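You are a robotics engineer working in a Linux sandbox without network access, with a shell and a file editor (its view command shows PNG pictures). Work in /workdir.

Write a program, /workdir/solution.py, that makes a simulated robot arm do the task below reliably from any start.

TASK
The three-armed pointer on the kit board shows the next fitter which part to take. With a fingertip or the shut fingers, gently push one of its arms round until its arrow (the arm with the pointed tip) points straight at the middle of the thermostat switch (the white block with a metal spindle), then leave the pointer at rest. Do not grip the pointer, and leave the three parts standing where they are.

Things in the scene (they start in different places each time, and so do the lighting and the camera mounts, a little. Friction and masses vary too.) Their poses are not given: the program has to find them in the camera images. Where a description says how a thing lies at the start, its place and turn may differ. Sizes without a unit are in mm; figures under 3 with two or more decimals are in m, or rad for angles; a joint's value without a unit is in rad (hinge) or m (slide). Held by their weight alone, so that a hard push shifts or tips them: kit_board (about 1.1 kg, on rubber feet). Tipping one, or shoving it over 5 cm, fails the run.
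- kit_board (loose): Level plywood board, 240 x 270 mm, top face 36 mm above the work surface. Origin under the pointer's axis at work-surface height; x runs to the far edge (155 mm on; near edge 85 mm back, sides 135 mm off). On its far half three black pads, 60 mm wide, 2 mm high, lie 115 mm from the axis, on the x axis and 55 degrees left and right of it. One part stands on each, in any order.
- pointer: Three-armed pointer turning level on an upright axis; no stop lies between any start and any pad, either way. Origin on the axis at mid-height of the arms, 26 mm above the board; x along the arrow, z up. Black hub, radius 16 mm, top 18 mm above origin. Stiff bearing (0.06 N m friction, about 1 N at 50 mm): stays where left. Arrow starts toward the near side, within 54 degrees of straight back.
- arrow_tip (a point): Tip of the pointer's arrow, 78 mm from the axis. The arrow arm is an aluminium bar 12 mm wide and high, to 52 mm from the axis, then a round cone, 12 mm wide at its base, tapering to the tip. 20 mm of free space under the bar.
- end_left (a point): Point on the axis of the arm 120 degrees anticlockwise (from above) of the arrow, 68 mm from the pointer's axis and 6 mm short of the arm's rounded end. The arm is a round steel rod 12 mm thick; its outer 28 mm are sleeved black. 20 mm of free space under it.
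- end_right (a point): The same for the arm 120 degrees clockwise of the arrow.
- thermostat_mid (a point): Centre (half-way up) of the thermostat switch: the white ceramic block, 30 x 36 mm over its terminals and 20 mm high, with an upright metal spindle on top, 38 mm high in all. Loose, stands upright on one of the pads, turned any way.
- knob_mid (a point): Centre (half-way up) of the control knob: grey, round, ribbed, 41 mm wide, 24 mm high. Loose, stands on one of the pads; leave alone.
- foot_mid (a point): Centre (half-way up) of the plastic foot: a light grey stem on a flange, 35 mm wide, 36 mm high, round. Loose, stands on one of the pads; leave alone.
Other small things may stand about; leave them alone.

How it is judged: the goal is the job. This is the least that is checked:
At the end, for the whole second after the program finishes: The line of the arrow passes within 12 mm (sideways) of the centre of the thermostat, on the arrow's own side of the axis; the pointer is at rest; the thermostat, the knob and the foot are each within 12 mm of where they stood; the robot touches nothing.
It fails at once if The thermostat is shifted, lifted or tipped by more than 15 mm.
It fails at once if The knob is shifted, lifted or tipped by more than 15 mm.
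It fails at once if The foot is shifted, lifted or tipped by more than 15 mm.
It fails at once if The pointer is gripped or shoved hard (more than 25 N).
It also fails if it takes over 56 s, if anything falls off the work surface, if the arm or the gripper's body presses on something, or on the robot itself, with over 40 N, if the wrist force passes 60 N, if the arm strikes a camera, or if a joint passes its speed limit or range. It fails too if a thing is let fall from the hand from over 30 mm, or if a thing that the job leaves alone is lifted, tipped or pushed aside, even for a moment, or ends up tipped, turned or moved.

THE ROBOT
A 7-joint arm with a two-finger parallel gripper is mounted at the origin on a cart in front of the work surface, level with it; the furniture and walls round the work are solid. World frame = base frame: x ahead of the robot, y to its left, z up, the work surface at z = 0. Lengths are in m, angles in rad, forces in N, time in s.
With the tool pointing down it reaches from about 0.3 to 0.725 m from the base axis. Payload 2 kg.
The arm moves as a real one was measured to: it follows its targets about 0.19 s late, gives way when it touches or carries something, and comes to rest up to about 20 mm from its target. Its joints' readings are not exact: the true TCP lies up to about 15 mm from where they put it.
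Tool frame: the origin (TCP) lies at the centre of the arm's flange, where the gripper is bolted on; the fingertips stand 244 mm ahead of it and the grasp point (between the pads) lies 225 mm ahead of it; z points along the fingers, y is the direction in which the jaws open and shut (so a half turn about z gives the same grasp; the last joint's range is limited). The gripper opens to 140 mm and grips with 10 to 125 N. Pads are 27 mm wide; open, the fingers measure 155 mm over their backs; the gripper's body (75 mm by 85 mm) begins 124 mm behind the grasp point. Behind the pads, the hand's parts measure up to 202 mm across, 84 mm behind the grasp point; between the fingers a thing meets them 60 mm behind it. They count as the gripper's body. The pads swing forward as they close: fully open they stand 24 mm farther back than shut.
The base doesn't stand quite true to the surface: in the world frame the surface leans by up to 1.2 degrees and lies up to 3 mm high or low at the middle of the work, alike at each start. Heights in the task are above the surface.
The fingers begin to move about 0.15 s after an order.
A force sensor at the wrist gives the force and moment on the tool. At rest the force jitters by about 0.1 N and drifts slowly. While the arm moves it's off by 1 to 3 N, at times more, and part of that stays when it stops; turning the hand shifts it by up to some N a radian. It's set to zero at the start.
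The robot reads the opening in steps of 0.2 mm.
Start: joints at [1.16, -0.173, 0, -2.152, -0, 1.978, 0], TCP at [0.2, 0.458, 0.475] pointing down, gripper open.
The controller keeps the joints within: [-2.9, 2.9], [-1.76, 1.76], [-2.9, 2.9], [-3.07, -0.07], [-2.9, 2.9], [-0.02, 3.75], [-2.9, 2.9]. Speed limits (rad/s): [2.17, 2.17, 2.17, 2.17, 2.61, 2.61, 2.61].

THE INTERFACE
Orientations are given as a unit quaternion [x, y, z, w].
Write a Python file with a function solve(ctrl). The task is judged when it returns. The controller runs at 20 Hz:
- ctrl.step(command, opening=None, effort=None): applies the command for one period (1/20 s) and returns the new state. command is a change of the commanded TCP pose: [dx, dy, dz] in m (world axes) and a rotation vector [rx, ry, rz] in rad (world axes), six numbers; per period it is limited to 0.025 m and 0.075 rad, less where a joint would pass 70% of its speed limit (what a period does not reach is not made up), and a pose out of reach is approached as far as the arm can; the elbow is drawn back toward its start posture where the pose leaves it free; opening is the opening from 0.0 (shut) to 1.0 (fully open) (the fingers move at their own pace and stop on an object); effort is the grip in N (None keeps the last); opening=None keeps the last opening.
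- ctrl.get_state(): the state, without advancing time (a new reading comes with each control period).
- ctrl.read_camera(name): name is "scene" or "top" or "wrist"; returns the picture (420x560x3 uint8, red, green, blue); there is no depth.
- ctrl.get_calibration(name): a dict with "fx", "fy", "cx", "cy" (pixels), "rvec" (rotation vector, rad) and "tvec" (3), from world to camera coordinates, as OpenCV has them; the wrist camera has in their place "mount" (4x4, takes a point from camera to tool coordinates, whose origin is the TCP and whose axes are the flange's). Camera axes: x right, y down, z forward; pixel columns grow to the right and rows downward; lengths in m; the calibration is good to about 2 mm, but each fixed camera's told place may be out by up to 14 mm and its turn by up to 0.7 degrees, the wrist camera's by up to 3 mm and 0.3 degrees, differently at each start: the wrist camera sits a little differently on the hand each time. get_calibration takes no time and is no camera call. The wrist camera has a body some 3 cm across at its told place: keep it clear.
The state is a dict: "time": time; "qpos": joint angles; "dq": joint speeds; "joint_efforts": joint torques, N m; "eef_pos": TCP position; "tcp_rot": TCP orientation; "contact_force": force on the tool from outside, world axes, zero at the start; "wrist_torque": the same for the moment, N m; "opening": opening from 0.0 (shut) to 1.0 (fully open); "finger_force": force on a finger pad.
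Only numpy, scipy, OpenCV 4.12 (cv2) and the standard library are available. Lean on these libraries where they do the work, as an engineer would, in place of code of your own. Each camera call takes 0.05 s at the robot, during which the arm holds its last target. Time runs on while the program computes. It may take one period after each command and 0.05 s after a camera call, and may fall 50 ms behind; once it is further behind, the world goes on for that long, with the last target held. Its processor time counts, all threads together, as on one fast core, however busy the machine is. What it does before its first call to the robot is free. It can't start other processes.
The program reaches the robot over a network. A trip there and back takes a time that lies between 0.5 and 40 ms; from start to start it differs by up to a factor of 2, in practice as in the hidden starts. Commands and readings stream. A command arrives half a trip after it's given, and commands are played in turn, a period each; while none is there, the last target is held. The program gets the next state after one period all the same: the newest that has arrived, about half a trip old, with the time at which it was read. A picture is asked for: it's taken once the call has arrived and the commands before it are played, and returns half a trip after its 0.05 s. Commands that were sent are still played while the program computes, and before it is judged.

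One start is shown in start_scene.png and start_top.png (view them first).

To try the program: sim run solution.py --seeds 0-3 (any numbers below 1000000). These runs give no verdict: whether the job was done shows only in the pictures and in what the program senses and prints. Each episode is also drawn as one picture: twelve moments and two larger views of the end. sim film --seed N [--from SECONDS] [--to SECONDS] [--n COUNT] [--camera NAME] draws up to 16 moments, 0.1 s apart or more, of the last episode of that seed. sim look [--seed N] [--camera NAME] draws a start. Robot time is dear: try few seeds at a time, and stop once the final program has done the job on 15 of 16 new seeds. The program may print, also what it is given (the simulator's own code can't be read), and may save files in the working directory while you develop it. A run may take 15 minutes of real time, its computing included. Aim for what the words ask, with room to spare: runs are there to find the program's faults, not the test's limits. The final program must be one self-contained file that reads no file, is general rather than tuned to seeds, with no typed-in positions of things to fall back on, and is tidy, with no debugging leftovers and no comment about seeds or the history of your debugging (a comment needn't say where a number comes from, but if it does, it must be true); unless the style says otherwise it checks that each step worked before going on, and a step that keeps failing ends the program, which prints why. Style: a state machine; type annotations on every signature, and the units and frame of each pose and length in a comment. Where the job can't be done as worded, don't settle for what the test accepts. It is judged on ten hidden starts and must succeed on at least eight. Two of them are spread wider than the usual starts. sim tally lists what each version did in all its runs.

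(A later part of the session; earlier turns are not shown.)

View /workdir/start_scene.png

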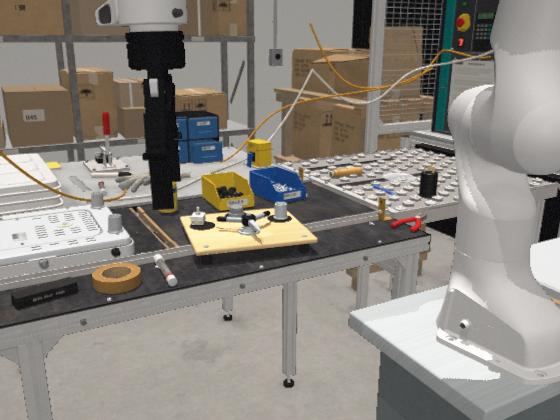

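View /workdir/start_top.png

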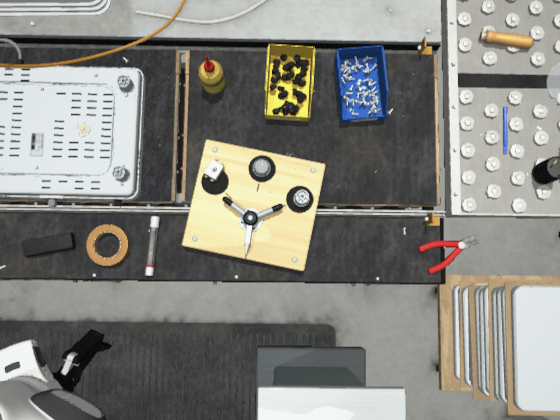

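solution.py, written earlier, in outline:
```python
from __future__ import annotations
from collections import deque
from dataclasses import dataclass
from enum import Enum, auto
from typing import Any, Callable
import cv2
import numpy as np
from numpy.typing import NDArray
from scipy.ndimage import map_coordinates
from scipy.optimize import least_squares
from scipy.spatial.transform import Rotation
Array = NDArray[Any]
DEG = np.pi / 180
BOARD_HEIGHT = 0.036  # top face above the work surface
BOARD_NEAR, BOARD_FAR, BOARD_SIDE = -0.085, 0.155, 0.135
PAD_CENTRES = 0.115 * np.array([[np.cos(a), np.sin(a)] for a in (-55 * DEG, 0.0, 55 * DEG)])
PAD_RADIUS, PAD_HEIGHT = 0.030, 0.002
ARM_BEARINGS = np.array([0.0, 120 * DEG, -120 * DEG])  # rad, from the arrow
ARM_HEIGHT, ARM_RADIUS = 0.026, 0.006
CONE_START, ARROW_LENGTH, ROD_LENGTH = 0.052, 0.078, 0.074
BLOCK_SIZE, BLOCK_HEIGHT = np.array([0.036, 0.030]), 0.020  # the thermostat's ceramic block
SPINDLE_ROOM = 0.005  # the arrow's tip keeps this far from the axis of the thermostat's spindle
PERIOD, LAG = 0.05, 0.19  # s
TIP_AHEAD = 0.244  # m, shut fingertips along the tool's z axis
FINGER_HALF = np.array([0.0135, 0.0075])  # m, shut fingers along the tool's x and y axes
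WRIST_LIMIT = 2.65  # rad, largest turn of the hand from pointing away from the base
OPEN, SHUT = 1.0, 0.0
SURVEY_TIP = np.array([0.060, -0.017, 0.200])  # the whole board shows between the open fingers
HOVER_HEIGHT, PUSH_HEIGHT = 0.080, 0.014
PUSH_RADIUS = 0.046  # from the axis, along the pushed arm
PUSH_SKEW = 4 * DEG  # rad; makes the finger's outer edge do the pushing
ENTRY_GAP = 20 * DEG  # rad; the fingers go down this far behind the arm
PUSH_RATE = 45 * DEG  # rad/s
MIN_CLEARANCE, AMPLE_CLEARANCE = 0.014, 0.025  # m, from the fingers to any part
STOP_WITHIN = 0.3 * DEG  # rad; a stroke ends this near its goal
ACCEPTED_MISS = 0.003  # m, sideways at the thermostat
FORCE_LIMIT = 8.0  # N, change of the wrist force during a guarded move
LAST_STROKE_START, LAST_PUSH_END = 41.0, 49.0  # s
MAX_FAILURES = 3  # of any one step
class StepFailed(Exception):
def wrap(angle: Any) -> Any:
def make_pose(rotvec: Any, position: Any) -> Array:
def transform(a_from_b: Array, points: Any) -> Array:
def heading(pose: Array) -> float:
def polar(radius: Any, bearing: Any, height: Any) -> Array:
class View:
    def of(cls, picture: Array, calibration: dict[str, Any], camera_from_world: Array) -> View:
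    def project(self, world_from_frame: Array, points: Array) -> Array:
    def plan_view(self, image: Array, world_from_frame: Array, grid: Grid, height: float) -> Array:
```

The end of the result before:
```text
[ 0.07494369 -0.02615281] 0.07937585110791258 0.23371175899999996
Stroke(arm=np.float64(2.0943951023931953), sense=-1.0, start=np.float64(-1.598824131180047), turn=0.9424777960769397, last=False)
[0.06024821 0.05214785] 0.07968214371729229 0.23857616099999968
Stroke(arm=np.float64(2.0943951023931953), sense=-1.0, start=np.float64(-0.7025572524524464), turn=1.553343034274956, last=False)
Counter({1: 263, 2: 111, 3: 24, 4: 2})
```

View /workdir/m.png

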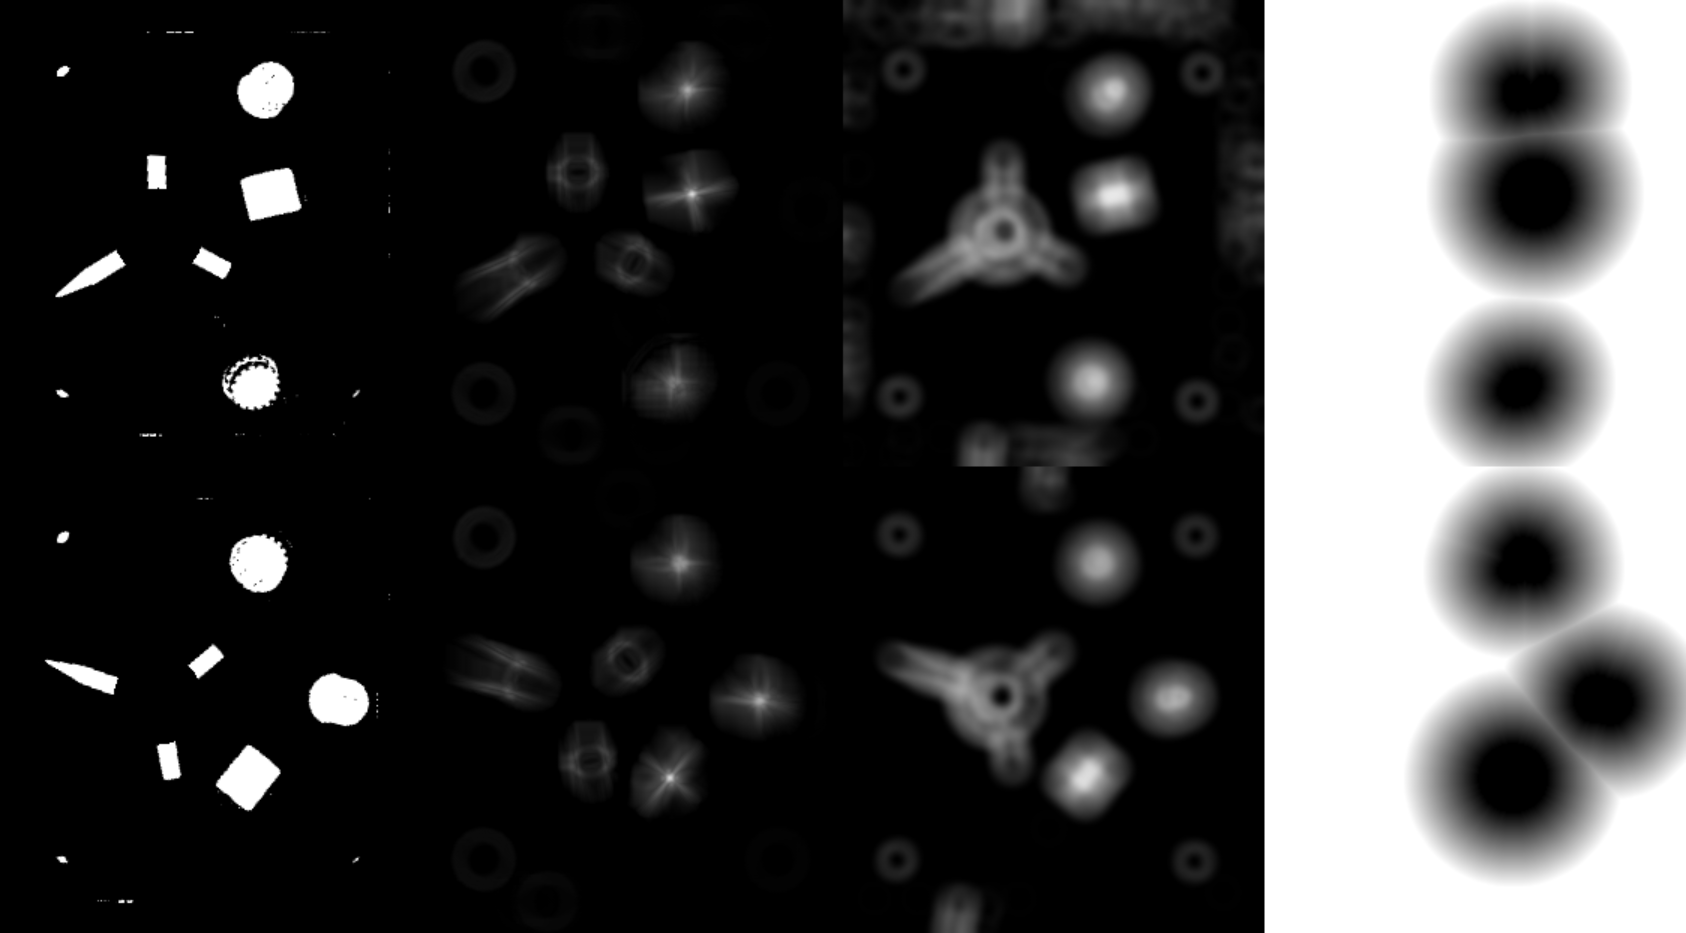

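```bash
cd /workdir; cat > go.sh <<'E'
cat solution.py rec.py > dev.py; sim run dev.py --seeds $1
E
sh go.sh 3,6; python3 -c "import matplotlib; print('mpl')"
```

```text
seed 3: ran (41.43 s, 0.96 s of it while the program computed)
  peaks (forces smoothed over 0.04 s; joint_speed as a share of its limit): {'wrist_N': 2.77, 'joint_speed': 0.48}
  printed:
      stroke t=4.9 arm -120 sense -1 start 76 turn 154.4 last True thermo [81.4 72.4]
      stroke t=20.7 arm 0 sense 1 start 38 turn 3.7 last True thermo [81.4 72.3]
      stroke t=32.7 arm 0 sense -1 start 44 turn 2.1 last True thermo [81.5 72.3]
    36.6 s: ENTER failed: the hand did not reach its place
    38.8 s: SURVEY failed: the pointer's arrow cannot be made out
    39.4 s: SURVEY failed: the pointer's arrow cannot be made out
    40.0 s: SURVEY failed: the pointer's arrow cannot be made out
    Giving up: the pointer's arrow cannot be made out
      tag 89848
seed 6: ran (47.01 s, 0.88 s of it while the program computed)
  peaks (forces smoothed over 0.04 s; joint_speed as a share of its limit): {'wrist_N': 2.32, 'joint_speed': 0.51}
  printed:
      stroke t=5.0 arm 120 sense -1 start -92 turn 54.0 last False thermo [ 74.8 -25.9]
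    9.2 s: ENTER failed: the hand did not reach its place
      stroke t=11.3 arm 120 sense -1 start -92 turn 54.0 last False thermo [ 74.9 -25.9]
      stroke t=20.4 arm 0 sense -1 start 94 turn 91.0 last False thermo [ 74.9 -25.9]
      stroke t=32.4 arm 120 sense -1 start 123 turn 18.3 last True thermo [ 74.9 -25.9]
    The thermostat has moved 7.0 mm
    Giving up, no time for another push: the arrow is -6.8 deg (9.5 mm) off the middle of the thermostat, which stands 81 mm from the axis
    Its spindle is within the arrow's reach, so the aim was just beside it
      tag 29062
seed 3 drawn, picture: /workdir/pics/film_5_3.png
seed 6 drawn, picture: /workdir/pics/film_5_6.png
2 run
Traceback (most recent call last):
  File "<string>", line 1, in <module>
    import matplotlib; print('mpl')
    ^^^^^^^^^^^^^^^^^
ModuleNotFoundError: No module named 'matplotlib'
```

```bash
cd /workdir; cat > lg.py <<'E'
from solution import *
import pickle,sys
def tp(s): return make_pose(Rotation.from_quat(s['tcp_rot']).as_rotvec(),s['eef_pos'])
cal,log,shots=pickle.load(open(f'data/r_{sys.argv[1]}.pk','rb'))
t0,t1,n=float(sys.argv[2]),float(sys.argv[3]),int(sys.argv[4])
for st,tip,yaw,B,trim,a,_ in [l for l in log if t0<=l[0]['time']<=t1][::n]:
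    T=np.linalg.inv(B)@tp(st); m=transform(T,[0,0,TIP_AHEAD])
    print('%5.2f ref r%5.1f b%7.1f z%5.1f | meas r%5.1f b%7.1f z%5.1f yawerr%5.1f tilt%4.1f| arrow %7.2f'%(st['time'],np.hypot(*tip[:2])*1e3,np.arctan2(tip[1],tip[0])/DEG,tip[2]*1e3,np.hypot(*m[:2])*1e3,np.arctan2(m[1],m[0])/DEG,m[2]*1e3,wrap(heading(T)-yaw)/DEG,np.arccos(-T[2,2])/DEG,a/DEG),'trim',(trim*1e3).round(1),'B',(B[:3,3]*1e3).round(1),'F',st['contact_force'].round(1))
E
python3 lg.py 89848 6 20 4;  python3 lg.py 89848 24 37 4
```

View /workdir/pics/film_5_3.png

View /workdir/pics/film_5_6.png

```text
 6.03 ref r 21.0 b   33.3 z132.9 | meas r 28.7 b    4.6 z148.5 yawerr-17.6 tilt 1.4| arrow -163.97 trim [-7.4 -3.  -1.7] B [522.2  41.7  43.7] F [-0.1 -0.6 -0. ]
 6.23 ref r 23.5 b   77.6 z114.4 | meas r 20.0 b   41.2 z127.0 yawerr-17.7 tilt 1.6| arrow -163.97 trim [-8.4 -2.4 -2.4] B [522.2  41.7  43.7] F [-0.7 -0.5  0.1]
 6.43 ref r 33.6 b  100.2 z 98.2 | meas r 24.0 b   88.8 z107.4 yawerr-16.2 tilt 1.7| arrow -163.97 trim [-8.7 -1.4 -2. ] B [522.2  41.7  43.7] F [ 0.2 -0.5 -0.7]
 6.63 ref r 42.9 b  109.2 z 86.1 | meas r 36.6 b  109.9 z 91.3 yawerr-12.8 tilt 1.8| arrow -163.97 trim [-7.7 -0.4 -0.9] B [522.2  41.7  43.7] F [ 0.3  0.8 -0.3]
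 6.83 ref r 47.7 b  112.3 z 80.3 | meas r 48.0 b  116.6 z 80.1 yawerr -7.6 tilt 1.8| arrow -163.97 trim [-5.6 -0.1  0.5] B [522.2  41.7  43.7] F [-1.   0.2 -0.8]
 7.03 ref r 47.9 b  112.4 z 80.0 | meas r 53.0 b  118.1 z 75.3 yawerr -2.8 tilt 1.8| arrow -163.97 trim [-3.2 -0.7  2.6] B [522.2  41.7  43.7] F [-0.5 -0.3 -0.6]
 7.23 ref r 47.9 b  112.4 z 80.0 | meas r 53.0 b  117.5 z 76.1 yawerr -1.6 tilt 1.7| arrow -163.97 trim [-0.8 -1.8  4.8] B [522.2  41.7  43.7] F [ 0.1 -0.4 -0.3]
 7.43 ref r 47.9 b  112.4 z 80.0 | meas r 52.7 b  116.8 z 77.6 yawerr -1.4 tilt 1.6| arrow -163.97 trim [ 1.6 -3.   6.5] B [522.2  41.7  43.7] F [-0.3 -0.1 -0.6]
 7.63 ref r 47.9 b  112.4 z 80.0 | meas r 52.6 b  116.3 z 78.6 yawerr -1.3 tilt 1.5| arrow -163.97 trim [ 4.  -4.3  7.5] B [522.2  41.7  43.7] F [-0.1 -0.1 -0.7]
 7.83 ref r 47.9 b  112.4 z 80.0 | meas r 51.2 b  114.7 z 80.0 yawerr -1.2 tilt 1.4| arrow -163.97 trim [ 6.1 -5.5  8. ] B [522.2  41.7  43.7] F [-0.2 -0.1 -0.6]
 8.12 ref r 47.9 b  112.4 z 78.5 | meas r 47.3 b  114.7 z 79.7 yawerr -1.5 tilt 1.5| arrow -164.09 trim [ 7.  -6.1  7.7] B [524.2  44.1  45.4] F [-0.3 -0.4 -0.3]
 8.32 ref r 47.9 b  112.4 z 68.0 | meas r 45.2 b  113.8 z 80.0 yawerr -1.1 tilt 1.3| arrow -164.09 trim [ 7.4 -5.4  7.2] B [524.2  44.1  45.4] F [-0.4 -0.4 -0.4]
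 8.52 ref r 47.9 b  112.4 z 51.5 | meas r 44.1 b  111.2 z 77.4 yawerr -1.1 tilt 0.9| arrow -164.09 trim [ 7.1 -3.8  4.9] B [524.2  44.1  45.4] F [0.1 0.  0.4]
 8.72 ref r 47.9 b  112.4 z 33.8 | meas r 44.8 b  111.0 z 60.6 yawerr -1.0 tilt 0.8| arrow -164.09 trim [ 6.1 -2.5  2.5] B [524.2  44.1  45.4] F [-0.5  0.  -0.3]
 8.92 ref r 47.9 b  112.4 z 19.8 | meas r 46.5 b  112.2 z 38.6 yawerr -0.8 tilt 0.9| arrow -164.09 trim [ 5.4 -1.6  0.1] B [524.2  44.1  45.4] F [-0.3 -0.2 -0.5]
 9.12 ref r 47.9 b  112.4 z 14.0 | meas r 47.4 b  112.9 z 20.8 yawerr -0.7 tilt 1.0| arrow -164.09 trim [ 5.4 -1.2 -2.3] B [524.2  44.1  45.4] F [ 0.2 -0.2 -0.8]
 9.32 ref r 47.9 b  112.4 z 14.0 | meas r 47.6 b  112.8 z 11.6 yawerr -0.6 tilt 1.1| arrow -164.09 trim [ 5.5 -0.9 -3. ] B [524.2  44.1  45.4] F [-0.5 -0.2 -0.7]
 9.52 ref r 47.9 b  112.4 z 14.0 | meas r 47.7 b  112.4 z 10.4 yawerr -0.6 tilt 1.1| arrow -164.09 trim [ 5.5 -0.7 -1.4] B [524.2  44.1  45.4] F [-0.5 -0.  -0.5]
 9.72 ref r 47.9 b  112.4 z 14.0 | meas r 48.0 b  112.3 z 10.4 yawerr -0.6 tilt 1.1| arrow -164.09 trim [ 5.4 -0.7  0.3] B [524.2  44.1  45.4] F [-0.3 -0.  -0.2]
 9.92 ref r 47.9 b  112.4 z 14.0 | meas r 48.1 b  112.2 z 10.4 yawerr -0.6 tilt 1.1| arrow -164.09 trim [ 5.3 -0.7  2.1] B [524.2  44.1  45.4] F [-0.3 -0.1 -0.2]
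10.12 ref r 47.9 b  112.4 z 14.0 | meas r 48.1 b  112.3 z 10.3 yawerr -0.6 tilt 1.1| arrow -164.09 trim [ 5.2 -0.8  3.8] B [524.2  44.1  45.4] F [-0.4 -0.1 -0.4]
10.32 ref r 47.9 b  112.4 z 14.0 | meas r 48.1 b  112.2 z 10.4 yawerr -0.6 tilt 1.1| arrow -164.09 trim [ 5.2 -0.8  5.6] B [524.2  44.1  45.4] F [-0.5 -0.  -0.4]
10.52 ref r 47.9 b  112.4 z 14.0 | meas r 48.0 b  111.7 z 11.2 yawerr -0.6 tilt 1.0| arrow -164.09 trim [ 5.  -0.9  7.2] B [524.2  44.1  45.4] F [-0.7 -0.1 -0.3]
10.72 ref r 47.9 b  107.9 z 14.0 | meas r 47.8 b  110.6 z 12.8 yawerr  3.9 tilt 0.8| arrow -164.09 trim [ 4.6 -1.   8.3] B [524.2  44.1  45.4] F [-0.1 -0.2 -0.8]
10.99 ref r 47.9 b   98.9 z 14.0 | meas r 44.5 b  106.1 z 15.4 yawerr  9.0 tilt 0.7| arrow  195.92 trim [ 4.7 -0.6  8.4] B [522.9  45.3  45.8] F [ 0.1 -0.1 -0.4]
11.28 ref r 47.9 b   89.9 z 14.0 | meas r 45.0 b   98.1 z 19.6 yawerr  9.2 tilt 0.4| arrow  195.86 trim [5.9 0.9 6.8] B [522.5  46.2  46. ] F [-0.2  0.1 -0.8]
11.55 ref r 47.9 b   80.9 z 14.0 | meas r 46.2 b   88.3 z 20.7 yawerr  8.0 tilt 0.7| arrow  194.65 trim [7.5 2.  4.4] B [522.5  46.   44.7] F [-1.4 -0.5  0.8]
11.83 ref r 47.9 b   71.9 z 14.0 | meas r 48.2 b   78.2 z 17.4 yawerr  8.2 tilt 0.7| arrow  185.25 trim [8.8 2.2 2.3] B [523.1  46.6  44.2] F [-1.3 -0.3  0.1]
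12.11 ref r 47.9 b   62.9 z 14.0 | meas r 50.4 b   67.1 z 14.4 yawerr  8.2 tilt 0.6| arrow  175.61 trim [9.3 1.3 1.4] B [522.8  46.5  44.4] F [-0.9 -0.   0.7]
12.39 ref r 47.9 b   53.9 z 14.0 | meas r 50.9 b   57.0 z 13.4 yawerr  8.6 tilt 0.7| arrow  165.35 trim [8.7 0.2 1.4] B [522.4  46.3  44.7] F [-1.2  0.7  1.1]
12.67 ref r 47.9 b   44.9 z 14.0 | meas r 50.9 b   47.7 z 13.5 yawerr  8.2 tilt 0.9| arrow  156.41 trim [ 7.7 -0.8  1.6] B [522.4  46.4  44.5] F [-0.9  0.6  0.5]
12.95 ref r 47.9 b   35.9 z 14.0 | meas r 50.9 b   38.9 z 13.6 yawerr  8.5 tilt 1.0| arrow  147.32 trim [ 6.5 -1.6  1.9] B [522.3  46.5  44.4] F [ 0.2  0.9 -0.1]
13.22 ref r 47.9 b   26.9 z 14.0 | meas r 51.0 b   29.9 z 13.5 yawerr  8.3 tilt 1.1| arrow  138.45 trim [ 5.2 -2.3  2.1] B [522.3  46.5  44.4] F [-0.3  0.6 -0. ]
13.51 ref r 47.9 b   17.9 z 14.0 | meas r 50.9 b   21.1 z 13.5 yawerr  8.5 tilt 1.1| arrow  129.45 trim [ 3.7 -2.7  2.3] B [522.3  46.6  44.3] F [ 0.6  1.1 -0.4]
13.78 ref r 47.9 b    8.9 z 14.0 | meas r 50.8 b   12.0 z 13.7 yawerr  8.3 tilt 1.3| arrow  120.46 trim [ 2.3 -3.   2.5] B [522.4  46.7  44.2] F [ 0.7  0.1 -0.6]
14.06 ref r 47.9 b   -0.1 z 14.0 | meas r 50.8 b    3.2 z 13.6 yawerr  8.5 tilt 1.4| arrow  111.45 trim [ 0.9 -3.   2.6] B [522.5  46.9  44.3] F [-0.3  0.5 -1.3]
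14.33 ref r 47.9 b   -9.1 z 14.0 | meas r 50.9 b   -5.4 z 13.6 yawerr  8.6 tilt 1.4| arrow  102.70 trim [-0.6 -2.9  2.8] B [522.6  47.   44.3] F [ 0.5  0.3 -0.1]
14.61 ref r 47.9 b  -18.1 z 14.0 | meas r 51.1 b  -13.3 z 13.3 yawerr  8.6 tilt 1.3| arrow   94.31 trim [-2.1 -2.8  3. ] B [522.7  47.1  44.4] F [-0.3  0.1  0.5]
14.88 ref r 47.9 b  -27.1 z 14.0 | meas r 51.7 b  -20.6 z 13.0 yawerr  8.6 tilt 1.1| arrow   86.69 trim [-3.9 -3.   3.4] B [522.9  47.   44.3] F [-0.7  0.4  0.4]
15.16 ref r 47.9 b  -36.1 z 14.0 | meas r 52.7 b  -27.9 z 12.3 yawerr  8.6 tilt 1.0| arrow   79.43 trim [-6.2 -3.3  3.9] B [523.2  47.   44.2] F [0.3 0.3 1. ]
15.43 ref r 47.9 b  -45.1 z 14.0 | meas r 53.2 b  -37.0 z 12.0 yawerr  8.6 tilt 0.9| arrow   71.73 trim [-8.6 -3.5  4.8] B [522.8  46.9  44.4] F [ 0.9 -0.9 -0.8]
15.71 ref r 47.9 b  -52.7 z 14.0 | meas r 52.5 b  -48.8 z 12.2 yawerr  7.0 tilt 0.7| arrow   60.84 trim [-10.9  -2.7   5.6] B [522.4  46.5  44.3] F [ 2.  -1.7 -1.4]
15.98 ref r 47.9 b  -58.2 z 14.0 | meas r 50.9 b  -59.0 z 13.3 yawerr  5.0 tilt 0.6| arrow   48.95 trim [-11.8  -1.1   6.3] B [522.7  46.8  44.2] F [ 2.2 -2.6 -1.7]
16.26 ref r 47.8 b  -58.8 z 14.0 | meas r 49.8 b  -64.7 z 14.2 yawerr  0.2 tilt 0.6| arrow   41.54 trim [-11.5   0.5   6.5] B [523.2  46.8  44.1] F [ 1.7 -2.  -1. ]
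16.46 ref r 47.9 b  -51.4 z 14.0 | meas r 48.4 b  -64.9 z 14.3 yawerr -7.0 tilt 0.5| arrow   41.54 trim [-10.    2.3   6.4] B [523.2  46.8  44.1] F [ 0.2 -2.5 -0.1]
16.66 ref r 47.9 b  -50.9 z 19.4 | meas r 40.8 b  -60.1 z 14.2 yawerr -2.8 tilt 0.4| arrow   41.54 trim [-7.6  3.4  6.3] B [523.2  46.8  44.1] F [-0.6 -1.1 -0.2]
16.86 ref r 47.9 b  -50.9 z 38.4 | meas r 38.4 b  -54.2 z 16.4 yawerr -1.4 tilt 0.1| arrow   41.54 trim [-5.2  1.6  7.4] B [523.2  46.8  44.1] F [-0.8 -0.6 -1.4]
17.06 ref r 47.9 b  -50.9 z 61.1 | meas r 42.4 b  -50.0 z 32.1 yawerr -1.2 tilt 0.3| arrow   41.54 trim [-3.  -0.8  9.8] B [523.2  46.8  44.1] F [-0.2 -0.5 -0.6]
17.26 ref r 47.9 b  -50.9 z 77.5 | meas r 46.8 b  -48.5 z 59.1 yawerr -1.2 tilt 0.5| arrow   41.54 trim [-2.4 -2.5 12.2] B [523.2  46.8  44.1] F [-0.1 -1.4 -1.1]
17.46 ref r 47.9 b  -50.9 z 80.0 | meas r 48.7 b  -48.6 z 81.0 yawerr -1.2 tilt 0.7| arrow   41.54 trim [-3.1 -3.2 14. ] B [523.2  46.8  44.1] F [-0.2 -1.4 -0.2]
17.66 ref r 47.9 b  -50.9 z 80.0 | meas r 48.6 b  -49.7 z 87.5 yawerr -1.2 tilt 0.8| arrow   41.54 trim [-3.9 -3.5 12.1] B [523.2  46.8  44.1] F [-0.4 -1.3 -0.1]
17.86 ref r 47.9 b  -50.9 z 80.0 | meas r 48.5 b  -50.2 z 87.4 yawerr -1.2 tilt 0.7| arrow   41.54 trim [-4.3 -3.5  9.7] B [523.2  46.8  44.1] F [-0.1 -1.  -0.4]
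18.06 ref r 47.9 b  -50.9 z 80.0 | meas r 48.5 b  -50.2 z 87.4 yawerr -1.2 tilt 0.7| arrow   41.54 trim [-4.6 -3.6  7.3] B [523.2  46.8  44.1] F [-0.2 -0.9 -0.5]
18.26 ref r 47.9 b  -50.9 z 80.0 | meas r 47.8 b  -51.2 z 86.5 yawerr -1.2 tilt 0.6| arrow   41.54 trim [-4.8 -3.6  4.9] B [523.2  46.8  44.1] F [ 0.2 -1.1 -0.3]
18.46 ref r 48.0 b  -50.3 z 81.7 | meas r 46.6 b  -53.1 z 84.8 yawerr -2.3 tilt 0.5| arrow   41.54 trim [-4.2 -3.6  2.5] B [523.2  46.8  44.1] F [-0.  -1.2 -0.5]
18.66 ref r 48.5 b  -45.9 z 94.2 | meas r 46.0 b  -53.5 z 83.9 yawerr -8.2 tilt 0.4| arrow   41.54 trim [-2.9 -3.5  0.8] B [523.2  46.8  44.1] F [-0.2 -0.7 -0.2]
18.86 ref r 49.9 b  -38.8 z115.0 | meas r 46.1 b  -49.0 z 87.4 yawerr-13.7 tilt 0.6| arrow   41.54 trim [-0.7 -3.1  2.5] B [523.2  46.8  44.1] F [-0.9 -0.7 -1.1]
19.06 ref r 52.6 b  -31.0 z140.0 | meas r 49.5 b  -38.3 z105.8 yawerr-16.9 tilt 0.7| arrow   41.54 trim [ 1.1 -2.7  4.9] B [523.2  46.8  44.1] F [-0.1 -1.3 -0.4]
19.26 ref r 56.2 b  -24.0 z165.0 | meas r 55.2 b  -28.0 z133.8 yawerr-17.4 tilt 0.8| arrow   41.54 trim [ 1.1 -2.4  7.3] B [523.2  46.8  44.1] F [ 0.2 -1.3  0.1]
19.46 ref r 59.7 b  -18.9 z185.8 | meas r 59.6 b  -20.9 z162.4 yawerr-15.1 tilt 1.0| arrow   41.54 trim [-0.1 -2.4  9.7] B [523.2  46.8  44.1] F [ 0.  -1.  -0.7]
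19.66 ref r 62.0 b  -16.2 z198.3 | meas r 62.7 b  -16.3 z186.5 yawerr-10.2 tilt 1.0| arrow   41.54 trim [-1.4 -2.7 12.1] B [523.2  46.8  44.1] F [ 0.2 -0.7  0.5]
19.86 ref r 62.4 b  -15.8 z200.0 | meas r 64.7 b  -14.0 z202.0 yawerr -3.6 tilt 1.0| arrow   41.54 trim [-2.7 -3.3 12.9] B [523.2  46.8  44.1] F [ 0.7 -0.5  0.3]
24.04 ref r 47.9 b    1.5 z 80.0 | meas r 51.8 b    2.4 z 81.4 yawerr -1.2 tilt 0.8| arrow   37.88 trim [-8.2 -6.7  7.1] B [522.5  41.4  43.5] F [ 0.5 -0.3 -0.1]
24.32 ref r 47.9 b    1.5 z 78.5 | meas r 48.2 b   -1.4 z 79.6 yawerr -1.4 tilt 0.6| arrow   37.71 trim [-9.1 -7.1  6.7] B [522.   44.5  44.1] F [ 0.2 -0.3 -0.4]
24.52 ref r 47.9 b    1.5 z 68.0 | meas r 45.4 b   -1.7 z 78.9 yawerr -1.3 tilt 0.6| arrow   37.71 trim [-8.8 -6.3  6.4] B [522.   44.5  44.1] F [ 0.3 -0.5  0.3]
24.72 ref r 47.9 b    1.5 z 51.5 | meas r 40.2 b   -2.2 z 73.2 yawerr -1.3 tilt 0.9| arrow   37.71 trim [-6.8 -5.   4.4] B [522.   44.5  44.1] F [ 0.4 -0.7  0. ]
24.92 ref r 47.9 b    1.5 z 33.8 | meas r 38.3 b   -1.7 z 60.0 yawerr -1.3 tilt 0.8| arrow   37.71 trim [-4.4 -3.7  2. ] B [522.   44.5  44.1] F [ 0.  -0.5  0.3]
25.12 ref r 47.9 b    1.5 z 19.8 | meas r 39.3 b   -0.6 z 39.3 yawerr -1.2 tilt 0.8| arrow   37.71 trim [-2.  -2.7 -0.4] B [522.   44.5  44.1] F [ 0.2  0.1 -0.6]
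25.32 ref r 47.9 b    1.5 z 14.0 | meas r 41.4 b    0.5 z 20.6 yawerr -1.2 tilt 0.9| arrow   37.71 trim [ 0.4 -2.1 -2.8] B [522.   44.5  44.1] F [ 0.1 -0.9 -0.3]
25.52 ref r 47.9 b    1.5 z 14.0 | meas r 42.3 b    1.0 z 10.3 yawerr -1.2 tilt 1.0| arrow   37.71 trim [ 2.8 -1.7 -3.1] B [522.   44.5  44.1] F [ 0.2 -0.5 -0.8]
25.72 ref r 47.9 b    1.5 z 14.0 | meas r 42.8 b    1.1 z  9.0 yawerr -1.2 tilt 1.0| arrow   37.71 trim [ 5.2 -1.4 -0.9] B [522.   44.5  44.1] F [ 0.1 -0.8 -0.2]
25.92 ref r 47.9 b    1.5 z 14.0 | meas r 45.2 b    1.2 z 10.7 yawerr -1.2 tilt 0.8| arrow   37.71 trim [ 7.2 -1.1  1.4] B [522.   44.5  44.1] F [ 0.1 -0.5 -0.2]
26.12 ref r 47.9 b    6.0 z 14.0 | meas r 48.7 b    1.3 z 13.1 yawerr -5.7 tilt 0.7| arrow   37.71 trim [ 7.9 -0.9  2.5] B [522.   44.5  44.1] F [ 0.  -0.1 -0.5]
26.39 ref r 47.9 b   14.2 z 14.0 | meas r 49.5 b    4.7 z 14.1 yawerr -9.1 tilt 0.5| arrow   37.61 trim [ 7.  -0.1  2.6] B [522.6  46.1  44.3] F [ 0.8 -0.7 -0.5]
26.67 ref r 47.9 b   18.0 z 14.0 | meas r 51.2 b   16.7 z 14.5 yawerr -4.0 tilt 0.8| arrow   37.88 trim [5.6 0.7 2.4] B [522.4  47.1  44.1] F [ 0.3 -0.1 -0.3]
26.94 ref r 47.9 b   21.1 z 14.0 | meas r 52.5 b   21.8 z 14.5 yawerr -3.2 tilt 0.9| arrow   38.09 trim [ 4.1 -0.3  2.1] B [522.2  46.2  44. ] F [ 0.5 -0.5 -0.3]
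27.22 ref r 47.9 b   24.2 z 14.0 | meas r 52.3 b   21.8 z 14.3 yawerr -3.4 tilt 0.7| arrow   38.08 trim [ 2.2 -1.1  1.8] B [522.4  45.7  44.1] F [ 1.2 -1.1 -0.4]
27.50 ref r 47.9 b   24.2 z 14.0 | meas r 52.6 b   21.7 z 14.4 yawerr -1.1 tilt 0.7| arrow   38.23 trim [-0.2 -1.1  1.6] B [522.1  46.2  43.9] F [ 1.5 -0.5 -1.1]
27.77 ref r 47.9 b   24.2 z 14.0 | meas r 52.5 b   21.7 z 14.1 yawerr -0.8 tilt 0.7| arrow   38.21 trim [-2.6 -1.   1.3] B [521.9  46.4  43.9] F [ 1.3 -1.1  0.6]
28.06 ref r 47.9 b   24.2 z 14.0 | meas r 51.7 b   22.0 z 13.0 yawerr -0.8 tilt 0.7| arrow   38.53 trim [-4.8 -1.   1.5] B [521.6  46.4  43.6] F [ 1.3 -0.8  0.5]
28.33 ref r 47.9 b   24.2 z 14.0 | meas r 50.7 b   23.0 z 12.1 yawerr -0.7 tilt 0.7| arrow   39.55 trim [-6.6 -0.9  2.1] B [521.7  46.6  43.8] F [ 2.  -0.6  0.3]
28.62 ref r 47.9 b   24.4 z 14.0 | meas r 49.9 b   24.6 z 12.1 yawerr -0.8 tilt 0.7| arrow   41.20 trim [-7.8 -1.3  3. ] B [521.7  46.7  43.9] F [ 2.2 -0.1 -0.6]
28.89 ref r 47.8 b   22.9 z 14.0 | meas r 48.5 b   25.9 z 12.2 yawerr  0.8 tilt 0.6| arrow   42.85 trim [-8.3 -1.7  3.8] B [521.6  46.4  44. ] F [ 2.3 -0.  -0.8]
29.09 ref r 47.8 b   15.2 z 14.0 | meas r 46.6 b   24.5 z 12.1 yawerr  7.6 tilt 0.6| arrow   42.85 trim [-8.  -2.5  4.7] B [521.6  46.4  44. ] F [ 0.1  0.  -0.3]
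29.29 ref r 47.9 b   13.5 z 16.5 | meas r 43.8 b   15.0 z 11.8 yawerr  3.9 tilt 0.5| arrow   42.85 trim [-6.4 -3.4  5.8] B [521.6  46.4  44. ] F [-0.2 -0.5 -0.2]
29.49 ref r 47.9 b   13.5 z 32.9 | meas r 44.4 b    9.4 z 14.0 yawerr  1.6 tilt 0.3| arrow   42.85 trim [-4.6 -2.3  7.2] B [521.6  46.4  44. ] F [ 0.4 -0.2 -0.9]
29.69 ref r 47.9 b   13.5 z 55.6 | meas r 46.8 b    9.9 z 26.9 yawerr  1.3 tilt 0.4| arrow   42.85 trim [-4.1 -0.4  9.6] B [521.6  46.4  44. ] F [ 0.3 -0.2 -0.8]
29.89 ref r 47.9 b   13.5 z 74.6 | meas r 48.2 b   11.5 z 52.7 yawerr  1.3 tilt 0.6| arrow   42.85 trim [-4.2  1.  12. ] B [521.6  46.4  44. ] F [ 1.1 -1.4 -0.4]
30.09 ref r 47.9 b   13.5 z 80.0 | meas r 48.8 b   12.5 z 77.5 yawerr  1.3 tilt 0.8| arrow   42.85 trim [-4.8  1.6 14.1] B [521.6  46.4  44. ] F [ 0.2 -0.7  0.3]
30.29 ref r 47.9 b   13.5 z 80.0 | meas r 48.1 b   13.1 z 87.8 yawerr  1.3 tilt 0.9| arrow   42.85 trim [-5.1  1.7 12.7] B [521.6  46.4  44. ] F [-0.2 -0.6 -0.3]
30.49 ref r 47.9 b   13.5 z 80.0 | meas r 47.7 b   13.3 z 88.0 yawerr  1.3 tilt 0.8| arrow   42.85 trim [-5.   1.8 10.3] B [521.6  46.4  44. ] F [ 0.4 -0.5 -0.5]
30.69 ref r 47.9 b   13.5 z 80.0 | meas r 47.7 b   13.3 z 88.0 yawerr  1.3 tilt 0.8| arrow   42.85 trim [-4.8  1.8  7.9] B [521.6  46.4  44. ] F [ 0.3 -0.5 -0.6]
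30.89 ref r 47.9 b   13.5 z 80.0 | meas r 47.6 b   13.3 z 87.6 yawerr  1.3 tilt 0.8| arrow   42.85 trim [-4.6  1.8  5.5] B [521.6  46.4  44. ] F [ 0.5 -0.5 -0.3]
31.09 ref r 47.9 b   13.5 z 80.0 | meas r 46.9 b   13.6 z 85.7 yawerr  1.3 tilt 0.6| arrow   42.85 trim [-4.2  1.9  3.1] B [521.6  46.4  44. ] F [ 0.4 -0.3 -0.4]
31.29 ref r 49.6 b    6.5 z103.8 | meas r 46.1 b   13.8 z 83.8 yawerr  7.6 tilt 0.4| arrow   42.85 trim [-3.4  1.9  1. ] B [521.6  46.4  44. ] F [ 0.2 -0.1 -0.8]
31.49 ref r 55.1 b   -6.2 z152.8 | meas r 48.0 b    8.6 z 92.4 yawerr 15.0 tilt 0.3| arrow   42.85 trim [-2.3  1.   2.6] B [521.6  46.4  44. ] F [-0.5  0.6 -2.6]
31.69 ref r 61.2 b  -14.6 z193.4 | meas r 56.2 b   -4.9 z137.6 yawerr 14.1 tilt 0.4| arrow   42.85 trim [-1.4 -1.2  5. ] B [521.6  46.4  44. ] F [ 0.4  0.1 -0.3]
31.89 ref r 62.4 b  -15.8 z200.0 | meas r 64.5 b  -14.7 z189.5 yawerr  5.2 tilt 1.1| arrow   42.85 trim [-2.2 -2.5  7.4] B [521.6  46.4  44. ] F [ 0.6 -1.2  0.5]
32.09 ref r 62.4 b  -15.8 z200.0 | meas r 65.9 b  -17.4 z205.5 yawerr  2.0 tilt 1.3| arrow   42.85 trim [-3.6 -1.9  7.3] B [521.6  46.4  44. ] F [ 0.4 -0.8 -0. ]
32.29 ref r 62.4 b  -15.8 z200.0 | meas r 64.6 b  -17.9 z205.1 yawerr  1.5 tilt 1.1| arrow   42.85 trim [-4.6 -0.6  4.9] B [521.6  46.4  44. ] F [-0.2 -0.4 -0.6]
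32.49 ref r 62.4 b  -15.8 z200.0 | meas r 64.3 b  -18.0 z204.7 yawerr  1.4 tilt 1.0| arrow   42.85 trim [-5.3  0.7  2.5] B [521.6  46.4  44. ] F [ 0.2 -0.9 -0.4]
33.03 ref r 56.7 b  -11.6 z198.6 | meas r 56.9 b  -15.5 z202.1 yawerr  0.1 tilt 1.2| arrow   43.65 trim [-5.3  2.1  0.8] B [522.9  41.7  43.9] F [ 0.2 -0.7 -0.2]
33.23 ref r 49.1 b   -3.8 z182.1 | meas r 55.3 b  -12.9 z199.4 yawerr -7.6 tilt 1.0| arrow   43.65 trim [-4.9  3.6 -0.6] B [522.9  41.7  43.9] F [ 0.7 -1.3  0. ]
33.43 ref r 39.7 b   14.5 z155.5 | meas r 45.0 b   -3.0 z184.2 yawerr-14.2 tilt 0.3| arrow   43.65 trim [-4.5  4.9 -3. ] B [522.9  41.7  43.9] F [ 0.4 -1.1 -0.1]
33.63 ref r 36.2 b   43.1 z125.5 | meas r 37.5 b   19.0 z155.6 yawerr-16.8 tilt 0.6| arrow   43.65 trim [-4.2  6.  -5.4] B [522.9  41.7  43.9] F [ 0.5 -0.2 -0.6]
33.83 ref r 41.1 b   67.3 z 98.9 | meas r 37.2 b   51.4 z122.0 yawerr-15.7 tilt 0.8| arrow   43.65 trim [-4.5  6.6 -7.8] B [522.9  41.7  43.9] F [0.2 0.5 0.4]
34.03 ref r 47.0 b   78.6 z 82.4 | meas r 44.9 b   76.2 z 92.1 yawerr-10.9 tilt 0.9| arrow   43.65 trim [-4.1  6.1 -9.2] B [522.9  41.7  43.9] F [ 0.2 -1.  -0.2]
34.23 ref r 47.9 b   80.0 z 80.0 | meas r 51.6 b   87.6 z 73.2 yawerr -3.9 tilt 1.1| arrow   43.65 trim [-2.2  4.5 -7.8] B [522.9  41.7  43.9] F [-0.2  0.2 -1.3]
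34.43 ref r 47.9 b   80.0 z 80.0 | meas r 52.3 b   88.6 z 70.2 yawerr -1.6 tilt 1.0| arrow   43.65 trim [ 0.2  2.3 -5.4] B [522.9  41.7  43.9] F [-0.1 -0.3 -0.3]
34.63 ref r 47.9 b   80.0 z 80.0 | meas r 52.3 b   88.3 z 70.2 yawerr -1.1 tilt 1.0| arrow   43.65 trim [ 2.6 -0.  -3. ] B [522.9  41.7  43.9] F [ 0.1  0.  -0.6]
34.83 ref r 47.9 b   80.0 z 80.0 | meas r 50.8 b   86.1 z 71.4 yawerr -1.0 tilt 0.8| arrow   43.65 trim [ 5.  -2.1 -0.6] B [522.9  41.7  43.9] F [ 0.   0.1 -0.5]
35.03 ref r 47.9 b   80.0 z 80.0 | meas r 49.0 b   81.7 z 74.0 yawerr -1.0 tilt 0.5| arrow   43.65 trim [ 6.7 -3.2  1.8] B [522.9  41.7  43.9] F [-0.1 -0.1 -0.9]
35.23 ref r 47.9 b   80.0 z 80.0 | meas r 48.5 b   77.8 z 76.3 yawerr -1.0 tilt 0.3| arrow   43.65 trim [ 6.6 -3.5  4.1] B [522.9  41.7  43.9] F [-0.1 -0.4 -0.4]
35.43 ref r 47.9 b   80.0 z 80.0 | meas r 48.7 b   75.8 z 77.7 yawerr -1.0 tilt 0.3| arrow   43.65 trim [ 5.3 -3.5  5.5] B [522.9  41.7  43.9] F [-0.3 -0.2 -0.2]
35.63 ref r 47.9 b   80.0 z 80.0 | meas r 48.8 b   75.5 z 77.9 yawerr -1.0 tilt 0.3| arrow   43.65 trim [ 3.4 -3.5  6.5] B [522.9  41.7  43.9] F [-0.1 -0.3 -0.1]
35.83 ref r 47.9 b   80.0 z 80.0 | meas r 48.8 b   75.5 z 77.9 yawerr -1.0 tilt 0.3| arrow   43.65 trim [ 1.5 -3.5  7.5] B [522.9  41.7  43.9] F [ 0.1 -0.2 -0.1]
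36.03 ref r 47.9 b   80.0 z 80.0 | meas r 48.9 b   75.2 z 78.5 yawerr -1.0 tilt 0.3| arrow   43.65 trim [-0.4 -3.6  8.4] B [522.9  41.7  43.9] F [-0.2 -0.1 -0.4]
36.23 ref r 47.9 b   80.0 z 80.0 | meas r 49.1 b   74.5 z 80.1 yawerr -1.0 tilt 0.4| arrow   43.65 trim [-2.5 -3.6  8.8] B [522.9  41.7  43.9] F [-0.3 -0.2 -0.3]
36.43 ref r 47.9 b   80.0 z 80.0 | meas r 49.2 b   74.0 z 81.4 yawerr -1.0 tilt 0.5| arrow   43.65 trim [-4.9 -3.7  8.5] B [522.9  41.7  43.9] F [-0.5  0.1 -0.3]
36.63 ref r 47.9 b   80.0 z 80.0 | meas r 48.8 b   74.9 z 81.6 yawerr -1.0 tilt 0.5| arrow   43.65 trim [-7.3 -3.8  7.7] B [522.9  41.7  43.9] F [ 0.1 -0.1 -0. ]
36.83 ref r 44.2 b   74.0 z 88.9 | meas r 47.8 b   77.7 z 81.1 yawerr  3.4 tilt 0.4| arrow   43.65 trim [-8.9 -3.7  7. ] B [522.9  41.7  43.9] F [-0.4 -0.  -0.5]
```

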